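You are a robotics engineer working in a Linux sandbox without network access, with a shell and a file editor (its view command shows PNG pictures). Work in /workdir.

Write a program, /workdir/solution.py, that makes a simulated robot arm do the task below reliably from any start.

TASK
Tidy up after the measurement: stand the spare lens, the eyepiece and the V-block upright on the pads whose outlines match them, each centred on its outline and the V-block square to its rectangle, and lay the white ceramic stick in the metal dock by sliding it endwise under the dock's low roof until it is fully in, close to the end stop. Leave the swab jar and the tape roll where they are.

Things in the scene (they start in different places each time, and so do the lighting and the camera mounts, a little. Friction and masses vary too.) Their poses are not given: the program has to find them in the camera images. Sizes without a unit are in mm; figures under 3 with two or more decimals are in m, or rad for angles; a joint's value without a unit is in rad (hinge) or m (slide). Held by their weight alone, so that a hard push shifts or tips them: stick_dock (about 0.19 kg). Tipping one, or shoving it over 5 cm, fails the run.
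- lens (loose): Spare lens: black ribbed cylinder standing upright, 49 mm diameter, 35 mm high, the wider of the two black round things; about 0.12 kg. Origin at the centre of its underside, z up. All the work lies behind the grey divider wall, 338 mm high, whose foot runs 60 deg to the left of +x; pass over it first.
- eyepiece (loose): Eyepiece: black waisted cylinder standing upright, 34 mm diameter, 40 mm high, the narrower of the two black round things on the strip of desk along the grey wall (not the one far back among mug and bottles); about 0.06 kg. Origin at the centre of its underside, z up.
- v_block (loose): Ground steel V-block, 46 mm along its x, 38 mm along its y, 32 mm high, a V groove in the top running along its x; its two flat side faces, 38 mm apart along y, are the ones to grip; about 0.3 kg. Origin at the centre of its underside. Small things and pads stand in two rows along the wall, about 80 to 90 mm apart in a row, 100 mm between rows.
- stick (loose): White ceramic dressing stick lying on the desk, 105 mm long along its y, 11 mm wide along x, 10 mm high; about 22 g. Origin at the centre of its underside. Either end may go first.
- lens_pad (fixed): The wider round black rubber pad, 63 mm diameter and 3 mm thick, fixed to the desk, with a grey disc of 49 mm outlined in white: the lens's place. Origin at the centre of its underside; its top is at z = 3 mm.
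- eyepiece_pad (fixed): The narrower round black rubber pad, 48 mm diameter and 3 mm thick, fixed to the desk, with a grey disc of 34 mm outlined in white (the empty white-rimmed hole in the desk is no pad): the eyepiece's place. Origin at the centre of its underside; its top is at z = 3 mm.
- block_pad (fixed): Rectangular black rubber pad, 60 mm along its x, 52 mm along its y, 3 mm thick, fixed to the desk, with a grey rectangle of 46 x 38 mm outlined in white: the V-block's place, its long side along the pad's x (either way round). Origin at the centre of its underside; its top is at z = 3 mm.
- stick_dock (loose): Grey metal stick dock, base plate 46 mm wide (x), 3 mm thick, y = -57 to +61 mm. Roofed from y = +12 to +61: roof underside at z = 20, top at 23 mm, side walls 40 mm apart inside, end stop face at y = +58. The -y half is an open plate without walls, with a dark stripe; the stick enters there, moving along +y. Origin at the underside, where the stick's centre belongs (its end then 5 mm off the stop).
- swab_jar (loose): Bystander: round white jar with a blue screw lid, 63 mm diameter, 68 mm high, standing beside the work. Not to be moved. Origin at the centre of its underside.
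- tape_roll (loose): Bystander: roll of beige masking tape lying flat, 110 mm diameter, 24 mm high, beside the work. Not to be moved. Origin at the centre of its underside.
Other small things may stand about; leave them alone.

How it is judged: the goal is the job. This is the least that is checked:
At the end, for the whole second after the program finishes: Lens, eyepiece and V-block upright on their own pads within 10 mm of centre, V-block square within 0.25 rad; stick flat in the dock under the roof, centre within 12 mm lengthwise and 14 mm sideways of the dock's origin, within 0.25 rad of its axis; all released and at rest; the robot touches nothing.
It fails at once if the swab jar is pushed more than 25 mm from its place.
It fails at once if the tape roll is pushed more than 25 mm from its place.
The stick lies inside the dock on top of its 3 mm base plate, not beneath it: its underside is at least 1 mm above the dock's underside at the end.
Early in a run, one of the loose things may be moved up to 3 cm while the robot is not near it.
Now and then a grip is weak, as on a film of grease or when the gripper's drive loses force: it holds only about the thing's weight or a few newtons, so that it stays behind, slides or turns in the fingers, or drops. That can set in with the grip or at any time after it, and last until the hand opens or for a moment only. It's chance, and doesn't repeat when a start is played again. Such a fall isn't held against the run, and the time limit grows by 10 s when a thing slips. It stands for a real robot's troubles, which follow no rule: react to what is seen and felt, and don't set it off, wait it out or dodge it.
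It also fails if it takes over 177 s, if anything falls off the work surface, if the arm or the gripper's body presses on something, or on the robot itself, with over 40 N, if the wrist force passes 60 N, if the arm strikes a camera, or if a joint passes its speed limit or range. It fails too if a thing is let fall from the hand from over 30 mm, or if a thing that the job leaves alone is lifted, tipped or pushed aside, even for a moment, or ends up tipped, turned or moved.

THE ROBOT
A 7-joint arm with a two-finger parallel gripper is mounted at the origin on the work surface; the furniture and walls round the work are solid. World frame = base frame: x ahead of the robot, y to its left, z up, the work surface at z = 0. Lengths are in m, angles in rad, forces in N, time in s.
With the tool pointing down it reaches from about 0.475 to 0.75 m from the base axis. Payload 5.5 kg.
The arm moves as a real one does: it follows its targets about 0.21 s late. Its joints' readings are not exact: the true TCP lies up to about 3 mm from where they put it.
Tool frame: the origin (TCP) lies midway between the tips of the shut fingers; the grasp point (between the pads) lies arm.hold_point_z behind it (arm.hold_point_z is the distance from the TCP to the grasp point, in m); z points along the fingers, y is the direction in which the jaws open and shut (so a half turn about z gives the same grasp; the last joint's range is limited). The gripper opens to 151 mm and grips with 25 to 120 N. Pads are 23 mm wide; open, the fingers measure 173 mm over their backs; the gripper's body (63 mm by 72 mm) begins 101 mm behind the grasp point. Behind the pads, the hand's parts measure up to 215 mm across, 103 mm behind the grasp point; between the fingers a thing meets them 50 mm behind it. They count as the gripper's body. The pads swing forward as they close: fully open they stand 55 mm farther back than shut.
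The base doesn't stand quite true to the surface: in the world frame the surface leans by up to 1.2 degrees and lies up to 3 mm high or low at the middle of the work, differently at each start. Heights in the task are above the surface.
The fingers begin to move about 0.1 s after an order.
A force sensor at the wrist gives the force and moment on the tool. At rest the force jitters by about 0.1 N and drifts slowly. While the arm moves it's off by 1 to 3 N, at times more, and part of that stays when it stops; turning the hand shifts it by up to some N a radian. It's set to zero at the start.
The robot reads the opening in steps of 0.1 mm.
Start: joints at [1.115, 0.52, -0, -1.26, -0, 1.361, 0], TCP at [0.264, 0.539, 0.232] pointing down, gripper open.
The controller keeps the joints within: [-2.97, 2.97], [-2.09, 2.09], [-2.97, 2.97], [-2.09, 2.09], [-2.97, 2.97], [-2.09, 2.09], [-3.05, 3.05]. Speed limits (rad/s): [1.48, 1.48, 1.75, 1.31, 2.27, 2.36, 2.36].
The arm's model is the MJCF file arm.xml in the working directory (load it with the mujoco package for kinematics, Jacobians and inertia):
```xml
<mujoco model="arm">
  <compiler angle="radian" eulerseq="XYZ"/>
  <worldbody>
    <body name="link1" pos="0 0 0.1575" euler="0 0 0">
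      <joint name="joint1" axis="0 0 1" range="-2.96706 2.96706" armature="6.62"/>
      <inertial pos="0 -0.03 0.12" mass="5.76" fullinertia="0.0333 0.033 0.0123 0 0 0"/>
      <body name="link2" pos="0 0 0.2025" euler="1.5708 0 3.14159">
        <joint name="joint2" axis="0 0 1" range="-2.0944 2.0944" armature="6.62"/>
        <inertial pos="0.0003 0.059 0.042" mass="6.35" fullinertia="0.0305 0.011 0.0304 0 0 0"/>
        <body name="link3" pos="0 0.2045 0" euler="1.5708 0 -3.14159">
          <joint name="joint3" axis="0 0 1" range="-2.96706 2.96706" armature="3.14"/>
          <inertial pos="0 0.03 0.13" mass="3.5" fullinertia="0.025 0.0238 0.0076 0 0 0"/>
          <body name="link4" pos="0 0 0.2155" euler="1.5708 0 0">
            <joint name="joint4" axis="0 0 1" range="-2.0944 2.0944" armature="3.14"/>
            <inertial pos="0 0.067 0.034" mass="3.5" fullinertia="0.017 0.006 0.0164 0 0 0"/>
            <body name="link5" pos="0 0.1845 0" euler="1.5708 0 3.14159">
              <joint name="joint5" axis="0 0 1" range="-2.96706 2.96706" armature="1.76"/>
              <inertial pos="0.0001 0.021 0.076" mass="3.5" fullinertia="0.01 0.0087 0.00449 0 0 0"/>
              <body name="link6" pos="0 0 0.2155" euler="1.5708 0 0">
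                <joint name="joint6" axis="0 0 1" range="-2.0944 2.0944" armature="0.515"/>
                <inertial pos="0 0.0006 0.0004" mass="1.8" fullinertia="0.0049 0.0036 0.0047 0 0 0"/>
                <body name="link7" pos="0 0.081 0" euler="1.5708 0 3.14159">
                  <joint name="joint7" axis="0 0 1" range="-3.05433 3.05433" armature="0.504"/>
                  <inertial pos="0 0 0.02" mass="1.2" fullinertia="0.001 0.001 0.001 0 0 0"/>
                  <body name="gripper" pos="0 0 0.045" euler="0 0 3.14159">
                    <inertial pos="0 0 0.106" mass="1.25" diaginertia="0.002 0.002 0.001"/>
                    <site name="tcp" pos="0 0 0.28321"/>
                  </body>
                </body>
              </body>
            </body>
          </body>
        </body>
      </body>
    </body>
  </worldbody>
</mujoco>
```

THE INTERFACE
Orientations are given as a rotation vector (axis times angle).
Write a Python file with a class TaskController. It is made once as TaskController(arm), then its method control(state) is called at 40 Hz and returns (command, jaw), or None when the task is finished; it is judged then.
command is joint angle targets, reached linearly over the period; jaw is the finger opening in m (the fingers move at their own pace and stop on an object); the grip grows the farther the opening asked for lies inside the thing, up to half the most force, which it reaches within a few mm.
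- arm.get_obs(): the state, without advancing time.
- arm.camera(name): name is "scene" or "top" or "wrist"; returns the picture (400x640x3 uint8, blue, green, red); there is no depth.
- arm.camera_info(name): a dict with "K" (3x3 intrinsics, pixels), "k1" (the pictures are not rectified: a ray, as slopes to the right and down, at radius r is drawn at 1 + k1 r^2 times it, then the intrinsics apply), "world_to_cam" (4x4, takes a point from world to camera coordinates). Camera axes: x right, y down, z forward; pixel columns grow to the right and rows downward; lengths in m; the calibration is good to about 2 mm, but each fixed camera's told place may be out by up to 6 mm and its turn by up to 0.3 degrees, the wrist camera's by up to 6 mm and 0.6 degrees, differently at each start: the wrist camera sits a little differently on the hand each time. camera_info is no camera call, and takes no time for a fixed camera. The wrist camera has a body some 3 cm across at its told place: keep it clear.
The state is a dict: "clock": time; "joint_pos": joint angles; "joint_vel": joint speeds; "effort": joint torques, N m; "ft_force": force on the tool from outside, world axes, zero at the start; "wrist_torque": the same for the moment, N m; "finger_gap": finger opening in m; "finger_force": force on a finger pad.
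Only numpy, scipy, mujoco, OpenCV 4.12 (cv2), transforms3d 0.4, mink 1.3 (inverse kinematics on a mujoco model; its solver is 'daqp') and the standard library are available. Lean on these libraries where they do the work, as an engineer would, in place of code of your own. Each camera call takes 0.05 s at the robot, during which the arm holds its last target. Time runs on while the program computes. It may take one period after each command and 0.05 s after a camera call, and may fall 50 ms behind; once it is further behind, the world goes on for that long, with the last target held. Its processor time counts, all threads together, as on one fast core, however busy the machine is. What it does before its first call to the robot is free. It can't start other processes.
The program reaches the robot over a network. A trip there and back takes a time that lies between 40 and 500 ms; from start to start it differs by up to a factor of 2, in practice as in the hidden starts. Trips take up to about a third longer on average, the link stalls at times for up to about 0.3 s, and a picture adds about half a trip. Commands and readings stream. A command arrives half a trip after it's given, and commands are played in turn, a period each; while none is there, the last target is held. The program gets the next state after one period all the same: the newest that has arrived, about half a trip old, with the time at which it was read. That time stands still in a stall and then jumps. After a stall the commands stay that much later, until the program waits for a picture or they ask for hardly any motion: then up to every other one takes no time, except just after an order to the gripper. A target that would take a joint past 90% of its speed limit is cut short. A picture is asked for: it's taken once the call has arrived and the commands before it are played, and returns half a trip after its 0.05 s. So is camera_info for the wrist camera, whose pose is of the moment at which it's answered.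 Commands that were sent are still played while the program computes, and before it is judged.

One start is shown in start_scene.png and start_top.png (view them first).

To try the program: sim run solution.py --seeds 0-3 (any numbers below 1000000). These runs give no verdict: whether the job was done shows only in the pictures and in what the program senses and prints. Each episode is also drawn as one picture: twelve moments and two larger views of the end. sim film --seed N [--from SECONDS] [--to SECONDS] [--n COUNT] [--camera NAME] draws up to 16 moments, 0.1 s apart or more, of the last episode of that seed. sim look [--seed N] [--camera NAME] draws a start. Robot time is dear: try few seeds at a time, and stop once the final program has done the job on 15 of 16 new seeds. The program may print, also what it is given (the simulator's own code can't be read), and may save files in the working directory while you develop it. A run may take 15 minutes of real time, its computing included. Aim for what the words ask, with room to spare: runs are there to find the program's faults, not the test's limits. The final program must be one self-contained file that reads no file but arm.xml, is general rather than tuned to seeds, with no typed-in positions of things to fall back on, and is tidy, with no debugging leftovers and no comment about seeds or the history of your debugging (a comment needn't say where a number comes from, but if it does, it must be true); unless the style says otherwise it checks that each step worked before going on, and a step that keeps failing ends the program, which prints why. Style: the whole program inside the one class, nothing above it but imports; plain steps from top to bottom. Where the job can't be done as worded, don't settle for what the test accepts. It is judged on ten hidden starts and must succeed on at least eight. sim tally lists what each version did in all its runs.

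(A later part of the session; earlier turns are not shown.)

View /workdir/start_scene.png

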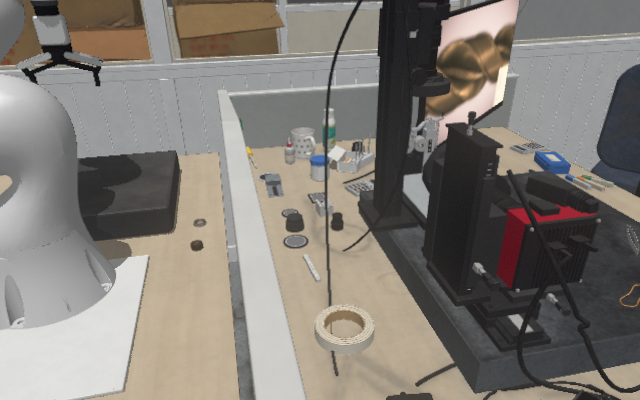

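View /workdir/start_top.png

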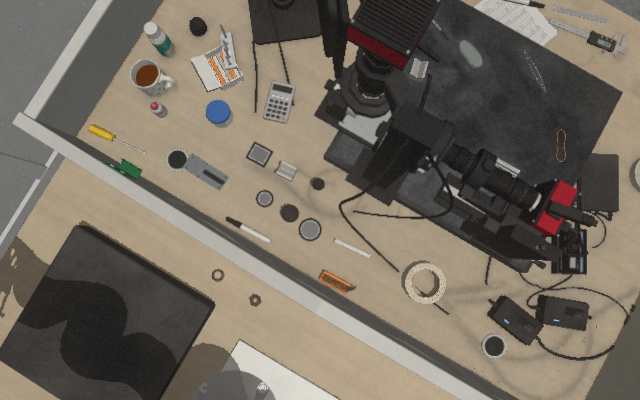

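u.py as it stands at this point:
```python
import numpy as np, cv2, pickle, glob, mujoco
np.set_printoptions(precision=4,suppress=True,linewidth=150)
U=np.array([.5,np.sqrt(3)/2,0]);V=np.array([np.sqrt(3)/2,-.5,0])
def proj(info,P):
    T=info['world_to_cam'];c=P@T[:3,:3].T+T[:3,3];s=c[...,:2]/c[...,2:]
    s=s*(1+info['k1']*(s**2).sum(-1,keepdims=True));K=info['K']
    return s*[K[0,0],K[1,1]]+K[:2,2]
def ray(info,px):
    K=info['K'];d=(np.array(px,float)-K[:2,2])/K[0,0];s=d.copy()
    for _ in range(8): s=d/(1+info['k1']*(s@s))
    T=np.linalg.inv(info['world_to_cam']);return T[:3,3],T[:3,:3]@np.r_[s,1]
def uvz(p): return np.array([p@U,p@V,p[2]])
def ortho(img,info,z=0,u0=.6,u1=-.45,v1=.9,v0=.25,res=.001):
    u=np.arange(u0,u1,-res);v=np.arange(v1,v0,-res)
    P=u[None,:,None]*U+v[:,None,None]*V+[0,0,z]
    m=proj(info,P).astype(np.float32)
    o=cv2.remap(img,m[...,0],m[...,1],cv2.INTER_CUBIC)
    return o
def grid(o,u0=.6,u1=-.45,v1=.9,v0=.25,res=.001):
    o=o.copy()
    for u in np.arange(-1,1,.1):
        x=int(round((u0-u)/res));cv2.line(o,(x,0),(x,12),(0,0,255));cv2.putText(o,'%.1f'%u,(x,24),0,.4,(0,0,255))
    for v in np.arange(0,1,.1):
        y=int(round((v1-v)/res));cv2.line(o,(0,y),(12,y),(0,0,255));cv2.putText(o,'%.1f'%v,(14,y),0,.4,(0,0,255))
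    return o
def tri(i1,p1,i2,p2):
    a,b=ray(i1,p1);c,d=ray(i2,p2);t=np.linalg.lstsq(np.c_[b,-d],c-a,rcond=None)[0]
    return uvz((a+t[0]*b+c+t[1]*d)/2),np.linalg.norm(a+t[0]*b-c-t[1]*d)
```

```bash
cd /workdir; cat > solution.py <<'E'
import cv2
import mink
import mujoco
import numpy as np
from scipy.optimize import least_squares
from scipy.spatial.transform import Rotation


class TaskController:
    """Stands three parts on their pads and slides the stick into its dock.

    Everything is in the strip frame: the base frame turned so that x points across the divider
    wall and y along it. A thing's pose is (x, y, yaw), the hand's is (x, y, z, yaw).
    Steps are generators that yield one command per period; run() lists them in order.
    """

    PERIOD = 0.025
    STRIP = np.array([[0.47, -0.19], [0.70, 0.52]])  # corners of the reachable desk behind the wall
    HAND_MIN_X = 0.435  # no part of the hand goes nearer to the wall
    OVER_WALL = 0.37
    OVER_THINGS = 0.085
    ALONG = np.pi / 2  # hand yaw with the jaws across the rows and the camera clear of the wall
    FULL_OPEN = 0.151
    PLATE = 0.003  # thickness of the pads and of the dock's base plate
    TRIES = 4

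    # Solids: (colour, round?, size x, size y, centre y, bottom, top) in mm, in painting order.
    # The things are listed from the lowest layer up.
    DESK, BLACK, PALE = 0, 1, 2
    SOLIDS = {
        "lens_pad": [(BLACK, True, 63, 63, 0, 0, 3), (PALE, True, 51, 51, 0, 3, 3)],
        "block_pad": [(BLACK, False, 60, 52, 0, 0, 3), (PALE, False, 48, 40, 0, 3, 3)],
        "eyepiece_pad": [(BLACK, True, 48, 48, 0, 0, 3), (PALE, True, 36, 36, 0, 3, 3)],
        "dock": [(PALE, False, 46, 118, 2, 0, 3), (BLACK, False, 13, 66, -21, 3, 3),
                 (PALE, False, 46, 49, 36.5, 3, 23)],
        "jar": [(PALE, True, 63, 63, 0, 0, 68)],
        "lens": [(BLACK, True, 49, 49, 0, 0, 22), (BLACK, True, 46, 46, 0, 22, 35)],
        "eyepiece": [(BLACK, True, 34, 34, 0, 0, 18), (BLACK, True, 27, 27, 0, 18, 40)],
        "v_block": [(PALE, False, 46, 38, 0, 0, 32)],
        "stick": [(PALE, False, 11, 105, 0, 0, 10)],
    }
    PADS = ("lens_pad", "block_pad", "eyepiece_pad")
    YAW_PERIOD = {"block_pad": np.pi, "dock": 2 * np.pi, "v_block": np.pi, "stick": np.pi}
    HOME = {"stick": "dock", "lens": "lens_pad", "eyepiece": "eyepiece_pad", "v_block": "block_pad"}
    # Grips: (width between the jaws, height of the thing, how far the fingertips reach down it).
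    GRIP = {"lens": (0.047, 0.035, 0.015), "eyepiece": (0.028, 0.040, 0.015),
            "v_block": (0.038, 0.032, 0.015), "stick": (0.011, 0.010, 0.0075)}
    STICK_ENTRY = -0.0475  # stick's centre along the dock, lying on the plate just before the roof
    STICK_IN = 0.001  # the same when fully in

    def __init__(self, arm):
        cv2.setNumThreads(1)
        self.arm = arm
        self.model = mujoco.MjModel.from_xml_path("arm.xml")
        self.data = mujoco.MjData(self.model)
        self.ik = mink.Configuration(self.model)
        self.reach = mink.FrameTask("tcp", "site", position_cost=1.0, orientation_cost=1.0)
        self.elbow_up = mink.PostureTask(self.model, cost=[0, 0, 0.3, 0, 0, 0, 0])
        self.elbow_up.set_target(np.zeros(7))
        self.strip_to_world = self.transform([0, 0, -np.pi / 6], [0, 0, 0])
        self.jaw = self.FULL_OPEN
        self.held_gap = None  # finger gap on the thing in the hand
        self.poses = {}
        self.plane = np.zeros(3)  # desk height at the middle of the strip, and its two slopes
        self.sightings = []  # (pad, hand frame, direction in the wrist camera)
        self.touches = []  # points at which the fingertips met the desk
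        self.steps = self.run()

    def control(self, state):
        self.state = state
        try:
            return next(self.steps, None)
        except RuntimeError as reason:
            self.say(f"stopped: {reason}")
            return None

    def say(self, text):
        print(f"{self.state['clock']:6.1f} s  {text}")

    # ---------------------------------------------------------------- the job

    def run(self):
        self.find_everything()
        yield from self.cross_wall()
        yield from self.calibrate_camera()
        for name in sorted(("dock", "stick"), key=lambda n: -self.poses[n][1]):
            yield from self.touch_desk_beside(name)
        for _ in range(self.TRIES):
            yield from self.look_over_strip()
            todo = [name for name in self.HOME if not self.is_home(name)]
            if not todo:
                self.say("done: everything is in its place")
                return
            while todo:
                name = self.choose_next(todo)
                yield from self.put_away(name)
                todo.remove(name)
        raise RuntimeError("things do not stay in their places")

    def find_everything(self):
        """Rough poses from the top camera, and the wrist camera's told mounting."""
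        self.ik.update(self.state["joint_pos"])
        hand = self.hand_frame()
        self.target = np.r_[hand[:3, 3], np.arctan2(hand[1, 0], hand[0, 0])]
        self.wrist_info = self.arm.camera_info("wrist")
        self.mount = self.told_mount = np.linalg.inv(hand) @ self.told_frame(self.wrist_info)
        info = self.arm.camera_info("top")
        for _ in range(self.TRIES):
            view = self.make_view(self.arm.camera("top"), info, self.told_frame(info))
            missing = [n for n in self.SOLIDS if not self.locate(view, n, None, least_match=0.3)]
            if not missing:
                return
        raise RuntimeError(f"the top camera does not show {missing}")

    def cross_wall(self):
        """Rise while swinging towards the wall, then pass over it to the middle of the rows."""
        start, middle = self.target[:2], self.rows_middle()
        before_wall = 0.7 * start + 0.3 * middle
        before_wall *= np.linalg.norm(start) / np.linalg.norm(before_wall)
        yield from self.move([*before_wall, self.OVER_WALL, self.ALONG / 2], speed=0.35)
        yield from self.move([*middle, self.OVER_WALL, -self.ALONG], speed=0.35)

    def calibrate_camera(self):
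        """See the pads from opposite sides, which tells their places from the mounting's error."""
        views = [(yield from self.take_picture())]
        for yaw in (-self.ALONG, 0.0, self.ALONG):
            yield from self.move([*self.target[:2], 0.16, yaw])
            views.append((yield from self.take_picture()))
        for name in self.SOLIDS:
            self.locate(views[0], name, 0.045)
        for _ in range(2):
            self.sightings = []
            for view in views:
                view["frame"] = view["hand"] @ self.mount
                self.sight_pads(view)
            misfit = self.fit_geometry()
        if {pad for pad, _, _ in self.sightings} != set(self.PADS) or misfit > 0.003:
            raise RuntimeError("the wrist camera's views of the pads do not agree")
        self.say(f"camera calibrated on {len(self.sightings)} sightings, misfit {misfit * 1e3:.1f} mm")

    def touch_desk_beside(self, name):
        """Measure the desk's height with the shut fingers on a bare spot in line with a thing."""
        self.jaw = 0.0
        view = yield from self.look_at(name)
        self.sight_pads(view)
        spots = self.poses[name][:2] + np.mgrid[-0.01:0.051:0.01, -0.11:0.111:0.01].reshape(2, -1).T
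        tips = spots[:, None] + np.mgrid[-0.018:0.019:0.003, -0.018:0.019:0.003].reshape(2, -1).T
        colours, seen = self.sample(view, tips)
        bare = (colours[..., self.DESK] * seen).mean(axis=1) > 0.97
        bare &= self.clearance(tips, above=0.0) > 0.004
        if not bare.any():
            raise RuntimeError(f"no bare desk to touch beside the {name}")
        spot = min(spots[bare], key=lambda p: np.linalg.norm((p - self.poses[name][:2]) * [3, 1]))
        desk, doubt = self.desk_height(spot), 0.005 if self.touches else 0.009
        yield from self.move([*spot, self.OVER_THINGS, self.ALONG])
        yield from self.move([*spot, desk + doubt, self.ALONG])
        if not (yield from self.lower_to_contact(desk, desk - 0.012)):
            raise RuntimeError(f"the desk was not felt beside the {name}")
        self.touches.append(self.target[:3].copy())
        self.say(f"desk felt {(self.target[2] - desk) * 1e3:+.1f} mm from where it was expected")
        self.fit_geometry()

    def look_over_strip(self):
        """Bring the poses of all the loose things up to date."""
        yield from self.rise()
        self.jaw = self.FULL_OPEN
        yield from self.move([*self.rows_middle(), 0.24, self.ALONG])
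        self.locate_loose((yield from self.take_picture()))

    def choose_next(self, todo):
        """The first thing whose place is not taken by another; the nearest of those that are free."""
        def cost(name):
            room = self.clearance(self.footprint(name, self.landing(name)), 2 * self.PLATE, (name, "dock"))
            return max(0.008 - room, 0.0), name != "stick", np.linalg.norm(self.poses[name][:2] - self.target[:2])
        return min(todo, key=cost)

    def put_away(self, name):
        """Look, act and look again until the thing is seen in its place."""
        self.jaw = self.GRIP[name][0] + 0.02
        if name == "stick":
            yield from self.look_at("dock")
        yield from self.look_at(name)
        for _ in range(self.TRIES + (name == "stick")):
            if self.is_home(name):
                break
            if name == "stick" and self.stick_lies_on_plate():
                yield from self.slide_stick_in()
            else:
                yield from self.carry(name)
            yield from self.look_at(name)
        x, y, yaw = self.offset(name)
        report = f"{name} at ({x * 1e3:+.1f}, {y * 1e3:+.1f}) mm, {yaw:+.2f} rad from the {self.HOME[name]}"
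        if not self.is_home(name):
            raise RuntimeError(f"{report} after repeated tries")
        self.say(report)

    def carry(self, name):
        """Pick a thing up, take it to its place as low as the way allows, and set it down by feel."""
        start, goal = self.poses[name], self.landing(name)
        pick_yaw, place_yaw = self.choose_yaw(name, start), self.choose_yaw(name, goal)
        if not (yield from self.grip(name, start[:2], pick_yaw)):
            return
        grip_height = self.target[2] - self.rest_height(name, start[:2])
        route, lift = self.choose_route(name, start, goal, pick_yaw, place_yaw)
        waypoints = [[*xy, self.desk_height(xy) + grip_height + lift, yaw] for *xy, yaw in route]
        # A thing that has slid in the fingers hangs lower, at most by their reach down it.
        landed = self.desk_height(goal[:2]) + self.PLATE + grip_height
        waypoints.append([*goal[:2], landed + self.GRIP[name][2] + 0.002, place_yaw])
        for waypoint in waypoints:
            yield from self.move(waypoint, speed=0.16)
        felt = yield from self.lower_to_contact(landed, landed - 0.005)
        if self.has_slipped():
            self.say(f"{name} slipped from the fingers")
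            self.poses[name] = np.r_[self.hand_frame()[:2, 3], start[2]]
        else:
            self.say(f"{name} {'felt' if felt else 'not felt'} to land, "
                     f"{(self.target[2] - landed) * 1e3:+.1f} mm from the expected height")
            self.poses[name] = goal
        yield from self.release(name)

    def slide_stick_in(self):
        """Take the stick by its tail, line it up with the dock and slide it under the roof."""
        tail, dock = 0.024, self.poses["dock"]
        stick = np.r_[self.poses["stick"][:2], dock[2] + self.offset("stick")[2]]
        if not (yield from self.grip("stick", self.placed([0, -tail], stick), stick[2] + self.ALONG)):
            return
        grip_height = self.target[2] - self.desk_height(self.target[:2]) + 0.001
        for along, speed in ((self.offset("stick")[1], 0.03), (self.STICK_IN, 0.04)):
            xy = self.placed([0, along - tail], dock)
            yield from self.move([*xy, self.desk_height(xy) + grip_height, dock[2] + self.ALONG], speed)
        yield from self.settle()
        if self.has_slipped():
            self.say("stick slipped from the fingers")
        self.poses["stick"] = np.r_[self.placed([0, tail], np.r_[self.target[:2], dock[2]]), dock[2]]
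        yield from self.release("stick")

    # ---------------------------------------------------------------- choices and checks

    def rows_middle(self):
        """A point between the two rows, far enough from the wall to turn the open hand."""
        names = [*self.PADS, "lens", "eyepiece", "v_block"]
        x, y = np.mean([self.poses[name][:2] for name in names], axis=0)
        return np.array([max(x, self.HAND_MIN_X + 0.125), y + 0.02])

    def landing(self, name):
        """The pose in which a carried thing is set down."""
        home = self.poses[self.HOME[name]]
        return np.r_[self.placed([0, self.STICK_ENTRY * (name == "stick")], home), home[2]]

    def offset(self, name):
        """A thing's pose in the frame of its pad or dock."""
        pose, home = self.poses[name], self.poses[self.HOME[name]]
        yaw = (pose[2] - home[2] + np.pi / 2) % np.pi - np.pi / 2
        return (*self.placed(pose[:2] - home[:2], [0, 0, -home[2]]), yaw * (name in self.YAW_PERIOD))

    def is_home(self, name):
        x, y, yaw = self.offset(name)
        return np.hypot(x, y) < 0.0045 and abs(yaw) < 0.1

    def stick_lies_on_plate(self):
        x, y, yaw = self.offset("stick")
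        return abs(x) < 0.012 and -0.055 < y < 0.008 and abs(yaw) < 0.3

    def has_slipped(self):
        return self.held_gap is not None and self.state["finger_gap"] < self.held_gap - 0.004

    def choose_yaw(self, name, pose):
        """The hand yaw that keeps the fingers clear of other things and the hand clear of the wall."""
        if name in self.YAW_PERIOD:
            yaws = pose[2] + self.ALONG * (name == "stick") + np.pi * np.arange(-2, 3)
            yaws = yaws[abs(yaws - 0.5) <= np.pi / 2 + 0.5]
        else:
            yaws = self.ALONG + np.radians(np.arange(-45, 46, 15))
        half = self.GRIP[name][0] / 2 + 0.01
        bulk = np.array([[0.115, 0], [0.02, half + 0.04], [0.02, -half - 0.04],
                         [-0.02, half + 0.04], [-0.02, -half - 0.04]])

        def cost(yaw):
            hand = [*pose[:2], yaw]
            room = self.clearance(self.placed(self.fingers(half), hand), 2 * self.PLATE, (name,))
            past_limit = self.HAND_MIN_X - self.placed(bulk, hand)[:, 0].min()
            return max(0.012 - room, 0) + 3 * max(past_limit, 0) + 0.002 * abs(yaw - self.ALONG)
        return min(yaws, key=cost)

    def choose_route(self, name, start, goal, pick_yaw, place_yaw):
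        """The lowest free way, straight or along a lane, so that a dropped thing falls only a little."""
        a, b = np.r_[start[:2], pick_yaw], np.r_[goal[:2], place_yaw]
        routes = [np.array([a, b])]
        for x in np.arange(0.51, 0.661, 0.005):
            routes.append(np.array([a, [x, *a[1:]], [x, *b[1:]], b]))
        routes.sort(key=lambda route: np.linalg.norm(np.diff(route[:, :2], axis=0), axis=1).sum())
        width, _, reach = self.GRIP[name]
        load = np.vstack([self.footprint(name, [0, 0, start[2] - pick_yaw]), self.fingers(width / 2)])
        for lift in (reach + 0.007, 0.029, 0.050):
            for route in routes:
                stations = np.vstack([np.linspace(p, q, 2 + int(np.linalg.norm((q - p)[:2]) / 0.008))
                                      for p, q in zip(route, route[1:])])
                swept = self.placed(load, stations.T[:, :, None])
                if self.clearance(swept, lift - 0.0055, (name,)).min() > 0.005:
                    return route, lift
        return routes[0], self.OVER_THINGS

    # ---------------------------------------------------------------- hand and arm

    def grip(self, name, xy, yaw):
        """Come down round a thing and shut the fingers; False, with the hand open, if it is not held."""
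        width, height, reach = self.GRIP[name]
        z = self.rest_height(name, xy) + height - reach - self.tip_setback(width)
        self.jaw = width + 0.02
        yield from self.move([*xy, self.OVER_THINGS, yaw])
        yield from self.move([*xy, z, yaw], speed=0.15)
        yield from self.settle()
        self.jaw = max(width - 0.014, 0.0)
        yield from self.wait_for_fingers(width + 0.012)
        gap = self.state["finger_gap"]
        self.say(f"{name}: fingers shut to {gap * 1e3:.1f} mm with {self.state['finger_force']:.0f} N")
        if abs(gap - width) > 0.007:
            yield from self.release(name)
            return False
        self.held_gap = gap
        return True

    def release(self, name):
        self.held_gap = None
        self.jaw = self.GRIP[name][0] + 0.02
        yield from self.wait_until(lambda: self.state["finger_gap"] > self.jaw - 0.004, "the fingers do not open")

    def wait_for_fingers(self, below):
        """Wait until the gap is under a width and has stopped changing."""
        yield from self.wait_until(lambda: self.state["finger_gap"] < below, None, seconds=1.5)
        gap, since = self.state["finger_gap"], self.state["clock"]
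        while self.state["clock"] < since + 0.2:
            if abs(self.state["finger_gap"] - gap) > 0.0003:
                gap, since = self.state["finger_gap"], self.state["clock"]
            yield self.command(self.target)

    def lower_to_contact(self, expected, lowest):
        """Creep down until the wrist feels contact, and stay there.

        The target never leads the measured height by much, which bounds the force however late
        the readings come.
        """
        yield from self.settle()
        free = self.state["ft_force"][2]
        while not self.has_slipped():
            z = self.hand_frame()[2, 3]
            if self.state["ft_force"][2] - free > 3.0:
                yield self.command([*self.target[:2], z, self.target[3]])
                return True
            if z < lowest:
                break
            lead = 0.0014 if self.held_gap and z > expected + 0.004 else 0.0008
            next_z = max(self.target[2] - lead * self.PERIOD / 0.4, z - lead)
            yield self.command([*self.target[:2], next_z, self.target[3]])
        return False

    def rise(self):
        if self.target[2] < self.OVER_THINGS:
            yield from self.move([*self.target[:2], self.OVER_THINGS, self.target[3]])

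    def move(self, goal, speed=0.3):
        """A smooth straight move. It is given up if the thing in the hand is lost."""
        start, step = self.target, np.asarray(goal) - self.target
        distance, turn = np.linalg.norm(step[:3]), abs(step[3])
        duration = max(np.pi / 2 * distance / speed, np.pi / 2 * turn / 1.6,
                       np.sqrt(6 * distance), np.sqrt(0.8 * turn))
        count = int(duration / self.PERIOD) + 1
        force = self.state["ft_force"]
        for k in range(1, count + 1):
            if self.has_slipped():
                return
            if np.linalg.norm(self.state["ft_force"] - force) > 35:
                raise RuntimeError("the hand ran into something")
            yield self.command(start + step * (1 - np.cos(np.pi * k / count)) / 2)

    def settle(self):
        yield from self.wait_until(lambda: abs(self.state["joint_pos"] - self.ik.q).max() < 0.0006
                                   and abs(self.state["joint_vel"]).max() < 0.01, None, seconds=1.5)
        if np.linalg.norm(self.hand_frame()[:3, 3] - self.target[:3]) > 0.004:
            yield from self.wait_until(lambda: abs(self.state["joint_pos"] - self.ik.q).max() < 0.002,
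                                       "the arm does not reach its target")

    def wait_until(self, condition, complaint, seconds=3.0):
        """Hold still until a condition is met; running out of time is an error if there is a complaint."""
        deadline = self.state["clock"] + seconds
        while not condition() and self.state["clock"] < deadline:
            yield self.command(self.target)
        if complaint and not condition():
            raise RuntimeError(complaint)

    def command(self, target):
        """Joint targets that put the downward-pointing hand at (x, y, z, yaw)."""
        self.target = np.array(target, dtype=float)
        down = Rotation.from_euler("ZX", [self.target[3], np.pi]).as_rotvec()
        self.reach.set_target(mink.SE3.from_matrix(self.strip_to_world @ self.transform(down, self.target[:3])))
        for _ in range(2):
            self.ik.integrate_inplace(mink.solve_ik(self.ik, [self.reach, self.elbow_up], 1.0, "daqp", 1e-8), 1.0)
        return self.ik.q.copy(), self.jaw

    def hand_frame(self):
        """The tool frame according to the latest joint readings."""
        self.data.qpos[:] = self.state["joint_pos"]
        mujoco.mj_kinematics(self.model, self.data)
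        frame = np.eye(4)
        frame[:3, :3], frame[:3, 3] = self.data.site("tcp").xmat.reshape(3, 3), self.data.site("tcp").xpos
        return self.strip_to_world.T @ frame

    @staticmethod
    def tip_setback(gap):
        """How far the fingertips stand behind the TCP: they swing on links about 80 mm long."""
        return 0.08 - np.sqrt(0.08 ** 2 - (gap / 2) ** 2)

    # ---------------------------------------------------------------- seeing

    def look_at(self, name):
        """Photograph a thing from above, ahead of the fingers, and update the loose things' poses."""
        yield from self.rise()
        for search in (0.045, 0.09, 0.14):
            x, y = self.poses[name][:2]
            height = 0.12 if name in ("dock", "stick") else self.OVER_THINGS
            yield from self.move([np.clip(x, 0.53, 0.63), y - 0.06, height + 1.5 * (search - 0.045), self.ALONG])
            view = yield from self.take_picture()
            if name in self.locate_loose(view, name, search):
                return view
            self.say(f"{name} is not where it was expected")
        raise RuntimeError(f"the {name} cannot be found standing on the desk")

    def take_picture(self):
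        yield from self.settle()
        image = self.arm.camera("wrist")
        self.state = self.arm.get_obs()
        hand = self.hand_frame()
        view = self.make_view(image, self.wrist_info, hand @ self.mount, self.past_fingers(image.shape))
        view["hand"] = hand
        return view

    def past_fingers(self, shape):
        """Mask of the wrist picture's pixels that the hand does not hide."""
        gap = self.state["finger_gap"]
        half = max(gap / 2 - 0.008, 0.0)
        tips = np.array([[0.02, side * half, -self.tip_setback(gap)] for side in (-1, 1)])
        (left, row), (right, _) = self.project({"frame": self.mount, **self.wrist_info}, tips)
        inset = 0.22 * (right - left)
        mask = np.zeros(shape[:2], np.uint8)
        mask[:int(row)] = 1
        if half > 0.02:
            cv2.fillConvexPoly(mask, np.int32([[left, row - 1], [right, row - 1],
                                               [right - inset, 290], [left + inset, 290]]), 1)
        return mask

    def make_view(self, image, info, frame, mask=None):
        """Rate each pixel as desk, black or pale. The desk is told by its tint, which shadows leave alone."""
        def ramp(value, zero, one):
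            return np.clip((value - zero) / (one - zero), 0, 1)

        view = {"frame": frame, **info}
        mask = np.ones(image.shape[:2], np.uint8) if mask is None else mask
        image = image.astype(np.float32)
        light = image.mean(axis=2)
        tint = (image[..., 2] - image[..., 0]) / (image[..., 2] + image[..., 0] + 4)
        view["layers"] = np.dstack([light, tint, tint, mask.astype(np.float32)])
        (x0, y0), (x1, y1) = self.STRIP
        values, seen = self.sample(view, np.mgrid[x0:x1:0.005, y0:y1:0.005].T)
        light /= np.percentile(values[seen, 0], 80)
        desk = ramp(tint - np.median(values[seen, 1]), -0.075, -0.035) * ramp(light, 0.22, 0.34)
        view["layers"][..., :3] = np.dstack([desk, (1 - desk) * ramp(light, 0.52, 0.38),
                                             (1 - desk) * ramp(light, 0.27, 0.38)])
        return view

    def sample(self, view, xy):
        """A view's ratings at a 2-D array of desk points, and whether the camera sees each."""
        pixels = self.project(view, np.dstack([xy, self.desk_height(xy)])).astype(np.float32)
        values = cv2.remap(view["layers"], pixels, None, cv2.INTER_LINEAR)
        return values[..., :3], values[..., 3] > 0.99

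    def locate_loose(self, view, wanted=None, search=0.045):
        """Update the loose things that a view shows, and return their names."""
        return [name for name in ("dock", "lens", "eyepiece", "v_block", "stick")
                if self.locate(view, name, search if name == wanted else 0.045)]

    def locate(self, view, name, search, least_match=0.55):
        """Update a thing's pose by matching its silhouette near its last pose (search None: anywhere)."""
        low, high = self.STRIP
        if search:
            pose = self.poses[name]
            if not self.sample(view, self.footprint(name, pose)[None])[1].mean() > 0.4:
                return False
            low, high = np.maximum(low, pose[:2] - search), np.minimum(high, pose[:2] + search)
        period = self.YAW_PERIOD.get(name, 0.0)
        yaws = np.arange(-period / 2, period / 2, 0.1) if period else np.zeros(1)
        if search and name in ("dock", "block_pad"):
            yaws = pose[2] + 0.1 * np.arange(-3, 4)
        pose, _, _ = self.match(view, name, low, high, yaws, 0.002)
        yaws = pose[2] + (0.02 * np.arange(-4, 5) if period else np.zeros(1))
        slack = 0.005 if search else 0.02
        pose, match, shown = self.match(view, name, pose[:2] - slack, pose[:2] + slack, yaws, 0.0007 if search else 0.001)
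        if match < least_match or shown < 0.9:
            return False
        self.poses[name] = pose
        return True

    def match(self, view, name, low, high, yaws, cell):
        """Best pose in a window, how well it fits (1 at best), and the share of the thing in view.

        The picture is laid flat on the desk. A pose scores where the thing's colours explain it
        better than the other known things do, and loses for unexplained colour just round it.
        """
        centre = (low + high) / 2
        shapes = [self.silhouette(view, name, [*centre, yaw]) for yaw in yaws]
        corners = np.vstack([outline for shape in shapes for _, outline in shape])
        rim = int(round(0.004 / cell))
        origin = corners.min(axis=0) - (rim + 1) * cell
        size = np.ceil(np.ptp(corners, axis=0) / cell).astype(int) + 2 * rim + 3
        shifts = np.ceil((high - low) / 2 / cell).astype(int)
        field_origin, field_size = origin - shifts * cell, size + 2 * shifts
        colours, seen = self.sample(view, field_origin + cell * np.mgrid[:field_size[0], :field_size[1]].T)

        others = [(other, self.silhouette(view, other, self.poses[other]))
                  for other in self.SOLIDS if other in self.poses and other != name]
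        behind = self.paint([s for _, shape in others for s in shape], field_origin, field_size, cell)
        covers = self.SOLIDS if name in self.PADS else ["stick"] if name == "dock" else []
        hidden = self.paint([s for other, shape in others if other in covers for s in shape],
                            field_origin, field_size, cell) > 0
        explained = np.take_along_axis(colours, behind[..., None], axis=2)
        gain = colours - explained
        gain[..., self.DESK] = explained[..., 0] - 1
        gain[~seen | hidden] = 0

        labels = [self.paint(shape, origin, size, cell) for shape in shapes]
        disc = cv2.getStructuringElement(cv2.MORPH_ELLIPSE, (2 * rim + 1, 2 * rim + 1))
        templates = [np.dstack([(cv2.dilate(label, disc) > 0) & (label == 0), label == self.BLACK,
                                label == self.PALE]).astype(np.float32) for label in labels]
        scores = np.array([cv2.matchTemplate(gain, template, cv2.TM_CCORR) for template in templates])
        k, row, col = best = np.unravel_index(scores.argmax(), scores.shape)
        inside, under = labels[k] > 0, np.s_[row:row + size[1], col:col + size[0]]
        telling = inside & (labels[k] != behind[under]) & (seen & ~hidden)[under]

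        near = np.argwhere(scores > scores[best] - 0.02 * telling.sum() - 1)
        near = near[abs(near - best).max(axis=1) <= 5]
        weights = scores[tuple(near.T)] - (scores[best] - 0.02 * telling.sum() - 1)
        k, row, col = np.average(near, axis=0, weights=weights)
        pose = np.r_[centre + (np.array([col, row]) - shifts) * cell, np.interp(k, range(len(yaws)), yaws)]
        return pose, scores[best] / max(telling.sum(), 0.1 * inside.sum()), seen[under][inside].mean()

    def silhouette(self, view, name, pose):
        """The coloured outlines that a thing's solids cover on the desk, seen from the camera."""
        eye = view["frame"][:3, 3]
        above_desk = eye[2] - self.desk_height(np.asarray(pose[:2]))
        base = self.rest_height(name, pose[:2]) - self.desk_height(np.asarray(pose[:2]))
        shape = []
        for solid in self.SOLIDS[name]:
            rays = self.placed(self.outline(solid), pose) - eye[:2]
            shape.append((solid[0], np.vstack([eye[:2] + rays * above_desk / (above_desk - base - z / 1e3)
                                               for z in solid[5:]])))
        return shape

    @staticmethod
    def paint(shape, origin, size, cell):
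        label = np.zeros(size[::-1], np.uint8)
        for colour, outline in shape:
            hull = cv2.convexHull(np.round((outline - origin) / cell * 16).astype(np.int32))
            cv2.fillConvexPoly(label, hull, colour, shift=4)
        return label

    def sight_pads(self, view):
        """Note the directions in which the wrist camera sees the pads."""
        for pad in self.PADS:
            if self.locate(view, pad, 0.02):
                xy = self.poses[pad][:2]
                point = np.linalg.inv(view["frame"]) @ [*xy, self.desk_height(xy) + self.PLATE, 1]
                self.sightings.append((pad, view["hand"], point[:3]))

    def fit_geometry(self):
        """Fit the camera mounting, desk plane and pad centres to the sightings and touches."""
        spread = np.array([0.006] * 3 + [0.0035] * 3 + [0.003, 0.012, 0.012])

        def residuals(x):
            self.mount = self.told_mount @ self.transform(x[:3], x[3:6])
            self.plane = x[6:9]
            for pad, xy in zip(self.PADS, x[9:].reshape(-1, 2)):
                self.poses[pad][:2] = xy
            misses = []
            for pad, hand, direction in self.sightings:
                frame, xy = hand @ self.mount, self.poses[pad][:2]
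                eye, ray = frame[:3, 3], frame[:3, :3] @ direction
                misses.extend(eye[:2] + ray[:2] * (self.desk_height(xy) + self.PLATE - eye[2]) / ray[2] - xy)
            heights = [point[2] - self.desk_height(point[:2]) for point in self.touches]
            return np.r_[x[:9] / spread, np.array(heights) / 0.0002, np.array(misses) / 0.0005]

        guess = np.r_[np.zeros(9), np.ravel([self.poses[pad][:2] for pad in self.PADS])]
        misses = residuals(least_squares(residuals, guess, x_scale=0.001).x)[9 + len(self.touches):] * 0.0005
        return np.sqrt(np.mean(misses ** 2)) if len(misses) else np.inf

    @staticmethod
    def project(view, points):
        local = (points - view["frame"][:3, 3]) @ view["frame"][:3, :3]
        slopes = local[..., :2] / np.maximum(local[..., 2:], 0.01)
        slopes *= 1 + view["k1"] * np.minimum((slopes ** 2).sum(axis=-1, keepdims=True), 2.0)
        return slopes * np.diag(view["K"])[:2] + view["K"][:2, 2]

    def told_frame(self, info):
        return np.linalg.inv(info["world_to_cam"] @ self.strip_to_world)

    # ---------------------------------------------------------------- geometry

    def desk_height(self, xy):
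        return self.plane[0] + (xy - self.STRIP.mean(axis=0)) @ self.plane[1:]

    def rest_height(self, name, xy):
        """Height of a thing's underside: on the desk, or on a pad or the dock's plate."""
        xy = np.asarray(xy)
        supports = [n for n in (*self.PADS, "dock") if name in self.HOME and n in self.poses]
        raised = any(self.distance(xy, n, self.SOLIDS[n][0]) < (0.02 if name == "stick" else 0.0) for n in supports)
        return self.desk_height(xy) + self.PLATE * raised

    def clearance(self, points, above, ignoring=()):
        """Least distance from each set of points to the known solids that stand higher than a height."""
        distances = [self.distance(points, name, solid) for name in self.poses if name not in ignoring
                     for solid in self.SOLIDS[name] if solid[6] / 1e3 + self.PLATE * (name in self.HOME) > above]
        return np.min(distances, axis=(0, -1))

    def distance(self, points, name, solid):
        """Signed distance in plan from points to one solid of a thing."""
        pose = self.poses[name]
        local = self.placed(points - pose[:2], [0, 0, -pose[2]]) - [0, solid[4] / 1e3]
        if solid[1]:
            return np.linalg.norm(local, axis=-1) - solid[2] / 2e3
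        beyond = abs(local) - np.array(solid[2:4]) / 2e3
        return np.linalg.norm(np.maximum(beyond, 0), axis=-1) + np.minimum(beyond.max(axis=-1), 0)

    def footprint(self, name, pose):
        return self.placed(self.outline(self.SOLIDS[name][0]), pose)

    @staticmethod
    def outline(solid):
        """Points round a solid's plan, in its thing's frame."""
        angles = np.linspace(0, 2 * np.pi, 32, endpoint=False)
        unit = np.c_[np.cos(angles), np.sin(angles)]
        if not solid[1]:
            unit /= abs(unit).max(axis=1, keepdims=True)
        return unit * solid[2:4] / 2e3 + [0, solid[4] / 1e3]

    @staticmethod
    def fingers(half_gap):
        """Points on the backs of the fingers in plan, x towards the camera."""
        return np.array([[x, side * (half_gap + 0.013)] for x in (-0.012, 0, 0.012) for side in (-1, 1)])

    @staticmethod
    def placed(points, pose):
        """Plan points given in the frame of a pose, in the strip frame."""
        x, y = np.moveaxis(np.asarray(points, dtype=float), -1, 0)
        cos, sin = np.cos(pose[2]), np.sin(pose[2])
        return np.stack([pose[0] + cos * x - sin * y, pose[1] + sin * x + cos * y], axis=-1)

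    @staticmethod
    def transform(rotation_vector, position):
        frame = np.eye(4)
        frame[:3, :3], frame[:3, 3] = Rotation.from_rotvec(rotation_vector).as_matrix(), position
        return frame
E
cat > off.py <<'E'
from u import *
import time
from solution import TaskController as TC
class Dbg(TC):
    def match(s,view,name,low,high,yaws,cell):
        r=super().match(view,name,low,high,yaws,cell)
        if cell<.002: s.out.append('%s %s m%.2f s%.2f'%(name,np.round(r[0]*[1e3,1e3,57.3],1),r[1],r[2]))
        return r
class Arm:
    def __init__(s,d): s.d=d
    def camera(s,n): return s.d[n][0]
    def camera_info(s,n): return s.d[n][1]
def draw(c,view,im,k=2):
    im=cv2.resize(im,None,fx=k,fy=k,interpolation=cv2.INTER_CUBIC)
    for n,p in c.poses.items():
        for _,o in c.silhouette(view,n,p):
            px=(c.project(view,np.c_[o,c.desk_height(o)])+.5)*k-.5
            cv2.polylines(im,[cv2.convexHull(np.int32(np.clip(px,-3000,3000)*16))],True,(0,0,255),1,cv2.LINE_AA,4)
    return im
if __name__=='__main__':
  for f in sorted(glob.glob('d/p*')):
    d=pickle.load(open(f,'rb'));c=Dbg(Arm(d));c.out=[];c.state=d['st'];t=time.time();c.find_everything();print(f,time.time()-t);print(' | '.join(c.out))
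  P,L=pickle.load(open('d/e.pkl','rb'))
  d['top']=P[0][1:3];c=Dbg(Arm(d));c.out=[];c.state=d['st'];c.find_everything()
  W=[p for p in P if p[0]=='wrist']
  def mk(p):
    c.state=p[3];h=c.hand_frame();v=c.make_view(p[1],c.wrist_info,h@c.mount,c.past_fingers(p[1].shape));v['hand']=h;return v
  v=mk(W[0]);c.out=[]
  for n in c.SOLIDS:c.locate(v,n,.045)
  print(c.out)
  for r in range(3):
    c.sightings=[];c.out=[]
    if r==2:c.touches=[np.array([.585,.31,.0072])]
    for p in W[:8]:c.sight_pads(mk(p))
    t=time.time();print(c.fit_geometry(),time.time()-t,c.plane,(np.linalg.inv(c.told_mount)@c.mount)[:3].ravel(),len(c.sightings))
  print('\n'.join(sorted(c.out)));ims=[];c.out=[]
  for p in W:
    t=time.time();v=mk(p);c.locate_loose(v);print(round(time.time()-t,2),end=' ');im=p[1].copy();im[v['layers'][...,3]==0,1]+=40;ims.append(draw(c,v,im)[:640,280:1080])
  print('\n'.join(sorted(c.out,key=lambda s:s[:4])))
  cv2.imwrite('o1.png',np.vstack([np.hstack([ims[i],ims[j]]) for i,j in ((2,3),(7,12))]))
E
python off.py
```

View /workdir/o1.png

```text
d/p0_969_63176.pkl 1.176483392715454
lens_pad [637. 119.   0.] m0.64 s1.00 | block_pad [538.7 160.5 -83.9] m0.63 s1.00 | eyepiece_pad [531.6 233.7   0. ] m0.52 s1.00 | dock [542.3 -40.4   1.6] m0.88 s1.00 | jar [663. 446.   0.] m0.79 s1.00 | lens [634.2 303.4   0. ] m0.54 s1.00 | eyepiece [512.3 493.3   0. ] m0.55 s1.00 | v_block [531.9  75.1  79.7] m0.84 s1.00 | stick [535.  396.8  -5.2] m0.68 s1.00
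d/p1_968_63344.pkl 1.1511237621307373
lens_pad [632.  297.8   0. ] m0.60 s1.00 | block_pad [624.2 130.7 -79.1] m0.62 s1.00 | eyepiece_pad [518.7 150.3   0. ] m0.52 s1.00 | dock [517.7 391.9   1.3] m0.86 s1.00 | jar [671.3 438.4   0. ] m0.83 s1.00 | lens [501.7 493.1   0. ] m0.53 s1.00 | eyepiece [629.1 208.2   0. ] m0.63 s1.00 | v_block [528.4 233.8  90.3] m0.79 s1.00 | stick [521.8 -46.3   0.2] m0.68 s1.00
d/p2_970_63594.pkl 1.1437909603118896
lens_pad [530.6  66.3   0. ] m0.64 s1.00 | block_pad [521.6 228.2 -92.8] m0.59 s1.00 | eyepiece_pad [632.5 201.9   0. ] m0.53 s1.00 | dock [536.2 -46.9   2. ] m0.86 s1.00 | jar [653.8 441.1   0. ] m0.84 s1.00 | lens [510.4 486.2   0. ] m0.54 s1.00 | eyepiece [634.1 103.2   0. ] m0.64 s1.00 | v_block [644.4 293.  -89.5] m0.73 s1.00 | stick [519.  390.   -6.9] m0.62 s1.00
d/p3_967_64010.pkl 1.1489307880401611
lens_pad [530.  224.2   0. ] m0.60 s1.00 | block_pad [640.  220.9 -86.9] m0.62 s1.00 | eyepiece_pad [642.2 120.    0. ] m0.53 s1.00 | dock [534.7 405.9   0.1] m0.86 s1.00 | jar [660.  454.7   0. ] m0.85 s1.00 | lens [512.4 495.8   0. ] m0.55 s1.00 | eyepiece [542.  152.1   0. ] m0.62 s1.00 | v_block [637.2 309.   76.5] m0.80 s1.00 | stick [539.  -53.4   2.8] m0.65 s1.00
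d/p4_1002_69190.pkl 1.1403625011444092
lens_pad [528.  148.9   0. ] m0.62 s1.00 | block_pad [532.4 227.   79.9] m0.60 s1.00 | eyepiece_pad [636.  126.1   0. ] m0.53 s1.00 | dock [526.9 -53.2  -4.5] m0.86 s1.00 | jar [652.8 445.9   0. ] m0.75 s1.00 | lens [508.9 490.3   0. ] m0.54 s1.00 | eyepiece [631.3 199.5   0. ] m0.65 s1.00 | v_block [625.7 302.9  82.9] m0.76 s1.00 | stick [528.3 402.9   3. ] m0.66 s1.00
d/p5_999_69483.pkl 1.1244120597839355
lens_pad [635.4 122.3   0. ] m0.66 s1.00 | block_pad [527.9 158.7  81.6] m0.61 s1.00 | eyepiece_pad [521.3  72.9   0. ] m0.56 s1.00 | dock [534.3 -46.    5.5] m0.87 s1.00 | jar [661.5 440.1   0. ] m0.78 s1.00 | lens [504.8 479.6   0. ] m0.53 s1.00 | eyepiece [520.  233.3   0. ] m0.66 s1.00 | v_block [635.9 301.8  89.1] m0.75 s1.00 | stick [521.  389.1   1.7] m0.68 s1.00
['lens_pad [522.6 214.    0. ] m0.75 s1.00', 'block_pad [633.4 212.  -86.9] m0.83 s1.00', 'eyepiece_pad [636.4 110.6   0. ] m0.77 s1.00', 'dock [525.6 396.9   0.2] m0.91 s1.00', 'jar [652.5 446.8   0. ] m0.94 s1.00', 'lens [504.2 485.2   0. ] m0.69 s0.91', 'eyepiece [537.1 147.8   0. ] m0.70 s1.00', 'v_block [630.  300.7  75.8] m0.88 s1.00', 'stick [531.5 -67.1   0.4] m0.69 s0.27']
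0.00010700013384643922 0.01315760612487793 [ 0.0029 -0.0035  0.0048] [ 1.     -0.0027  0.009  -0.0029  0.0027  1.     -0.0029 -0.0045 -0.0089  0.003   1.      0.0025] 18
0.0001108449910039914 0.012903451919555664 [ 0.003  -0.0041  0.0048] [ 1.     -0.003   0.0093 -0.003   0.0031  1.     -0.0027 -0.0047 -0.0093  0.0027  1.      0.0026] 18
0.00010535224398945047 0.012954235076904297 [ 0.0056 -0.0032  0.0106] [ 1.     -0.003   0.0092 -0.003   0.003   1.     -0.0027 -0.0037 -0.0092  0.0027  1.      0.0004] 18
block_pad [635.4 219.1 -86.5] m0.84 s1.00
block_pad [635.4 219.2 -86.7] m0.80 s1.00
block_pad [635.6 219.1 -86.5] m0.87 s1.00
block_pad [635.6 219.3 -86.6] m0.82 s1.00
block_pad [635.7 219.1 -86.4] m0.83 s1.00
block_pad [635.7 219.1 -86.5] m0.82 s1.00
block_pad [635.8 219.2 -86.5] m0.88 s1.00
block_pad [636.1 218.6 -86.9] m0.87 s0.39
eyepiece_pad [638.4 118.7   0. ] m0.85 s1.00
eyepiece_pad [638.4 118.9   0. ] m0.75 s1.00
eyepiece_pad [638.6 118.7   0. ] m0.82 s1.00
eyepiece_pad [638.6 118.9   0. ] m0.80 s1.00
eyepiece_pad [638.8 118.5   0. ] m0.80 s0.83
lens_pad [525.6 221.    0. ] m0.84 s0.59
lens_pad [525.7 221.7   0. ] m0.82 s1.00
lens_pad [525.8 221.4   0. ] m0.72 s1.00
lens_pad [525.8 221.6   0. ] m0.80 s1.00
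lens_pad [525.9 221.5   0. ] m0.83 s1.00
lens_pad [525.9 221.7   0. ] m0.82 s1.00
lens_pad [526.  221.6   0. ] m0.82 s1.00
lens_pad [526.2 221.7   0. ] m0.85 s1.00
0.2 0.11 0.08 0.2 0.08 0.08 0.08 0.08 0.07 0.07 0.07 0.07 0.02 0.08 0.08 dock [528.8 402.2   0.4] m0.90 s1.00
dock [529.4 401.9   0.5] m0.93 s0.98
dock [528.9 401.7   0.5] m0.94 s0.30
eyepiece [529.1 155.8   0. ] m0.70 s1.00
eyepiece [529.5 158.4   0. ] m0.70 s1.00
eyepiece [543.2 153.6   0. ] m0.80 s0.56
eyepiece [538.3 148.5   0. ] m0.66 s1.00
eyepiece [532.7 160.7   0. ] m0.78 s0.98
eyepiece [541.1 156.6   0. ] m0.85 s0.92
eyepiece [529.2 157.5   0. ] m0.73 s1.00
eyepiece [539.1 158.9   0. ] m0.67 s1.00
lens [507.6 489.7   0. ] m0.70 s0.88
stick [534.3 -57.5  -0.1] m0.69 s0.27
stick [535.7 -57.3   3.3] m0.88 s0.57
stick [536.3 -56.    3.6] m0.75 s0.55
stick [536.4 -55.9   3.3] m0.74 s0.85
v_block [631.6 306.9  75.7] m0.84 s1.00
v_block [631.9 307.   75.9] m0.87 s1.00
v_block [631.7 307.5  76.2] m0.94 s0.57
v_block [631.4 306.9  76. ] m0.86 s1.00
v_block [631.9 307.5  76.1] m0.85 s0.18
v_block [632.1 307.6  75.4] m0.92 s0.59
v_block [631.7 306.7  75.9] m0.89 s1.00
v_block [631.7 306.6  75.9] m0.89 s1.00
v_block [631.6 306.6  75.9] m0.90 s1.00
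v_block [631.6 306.6  75.9] m0.90 s1.00
v_block [631.6 306.6  75.9] m0.89 s1.00
v_block [631.6 306.6  75.9] m0.90 s1.00
```

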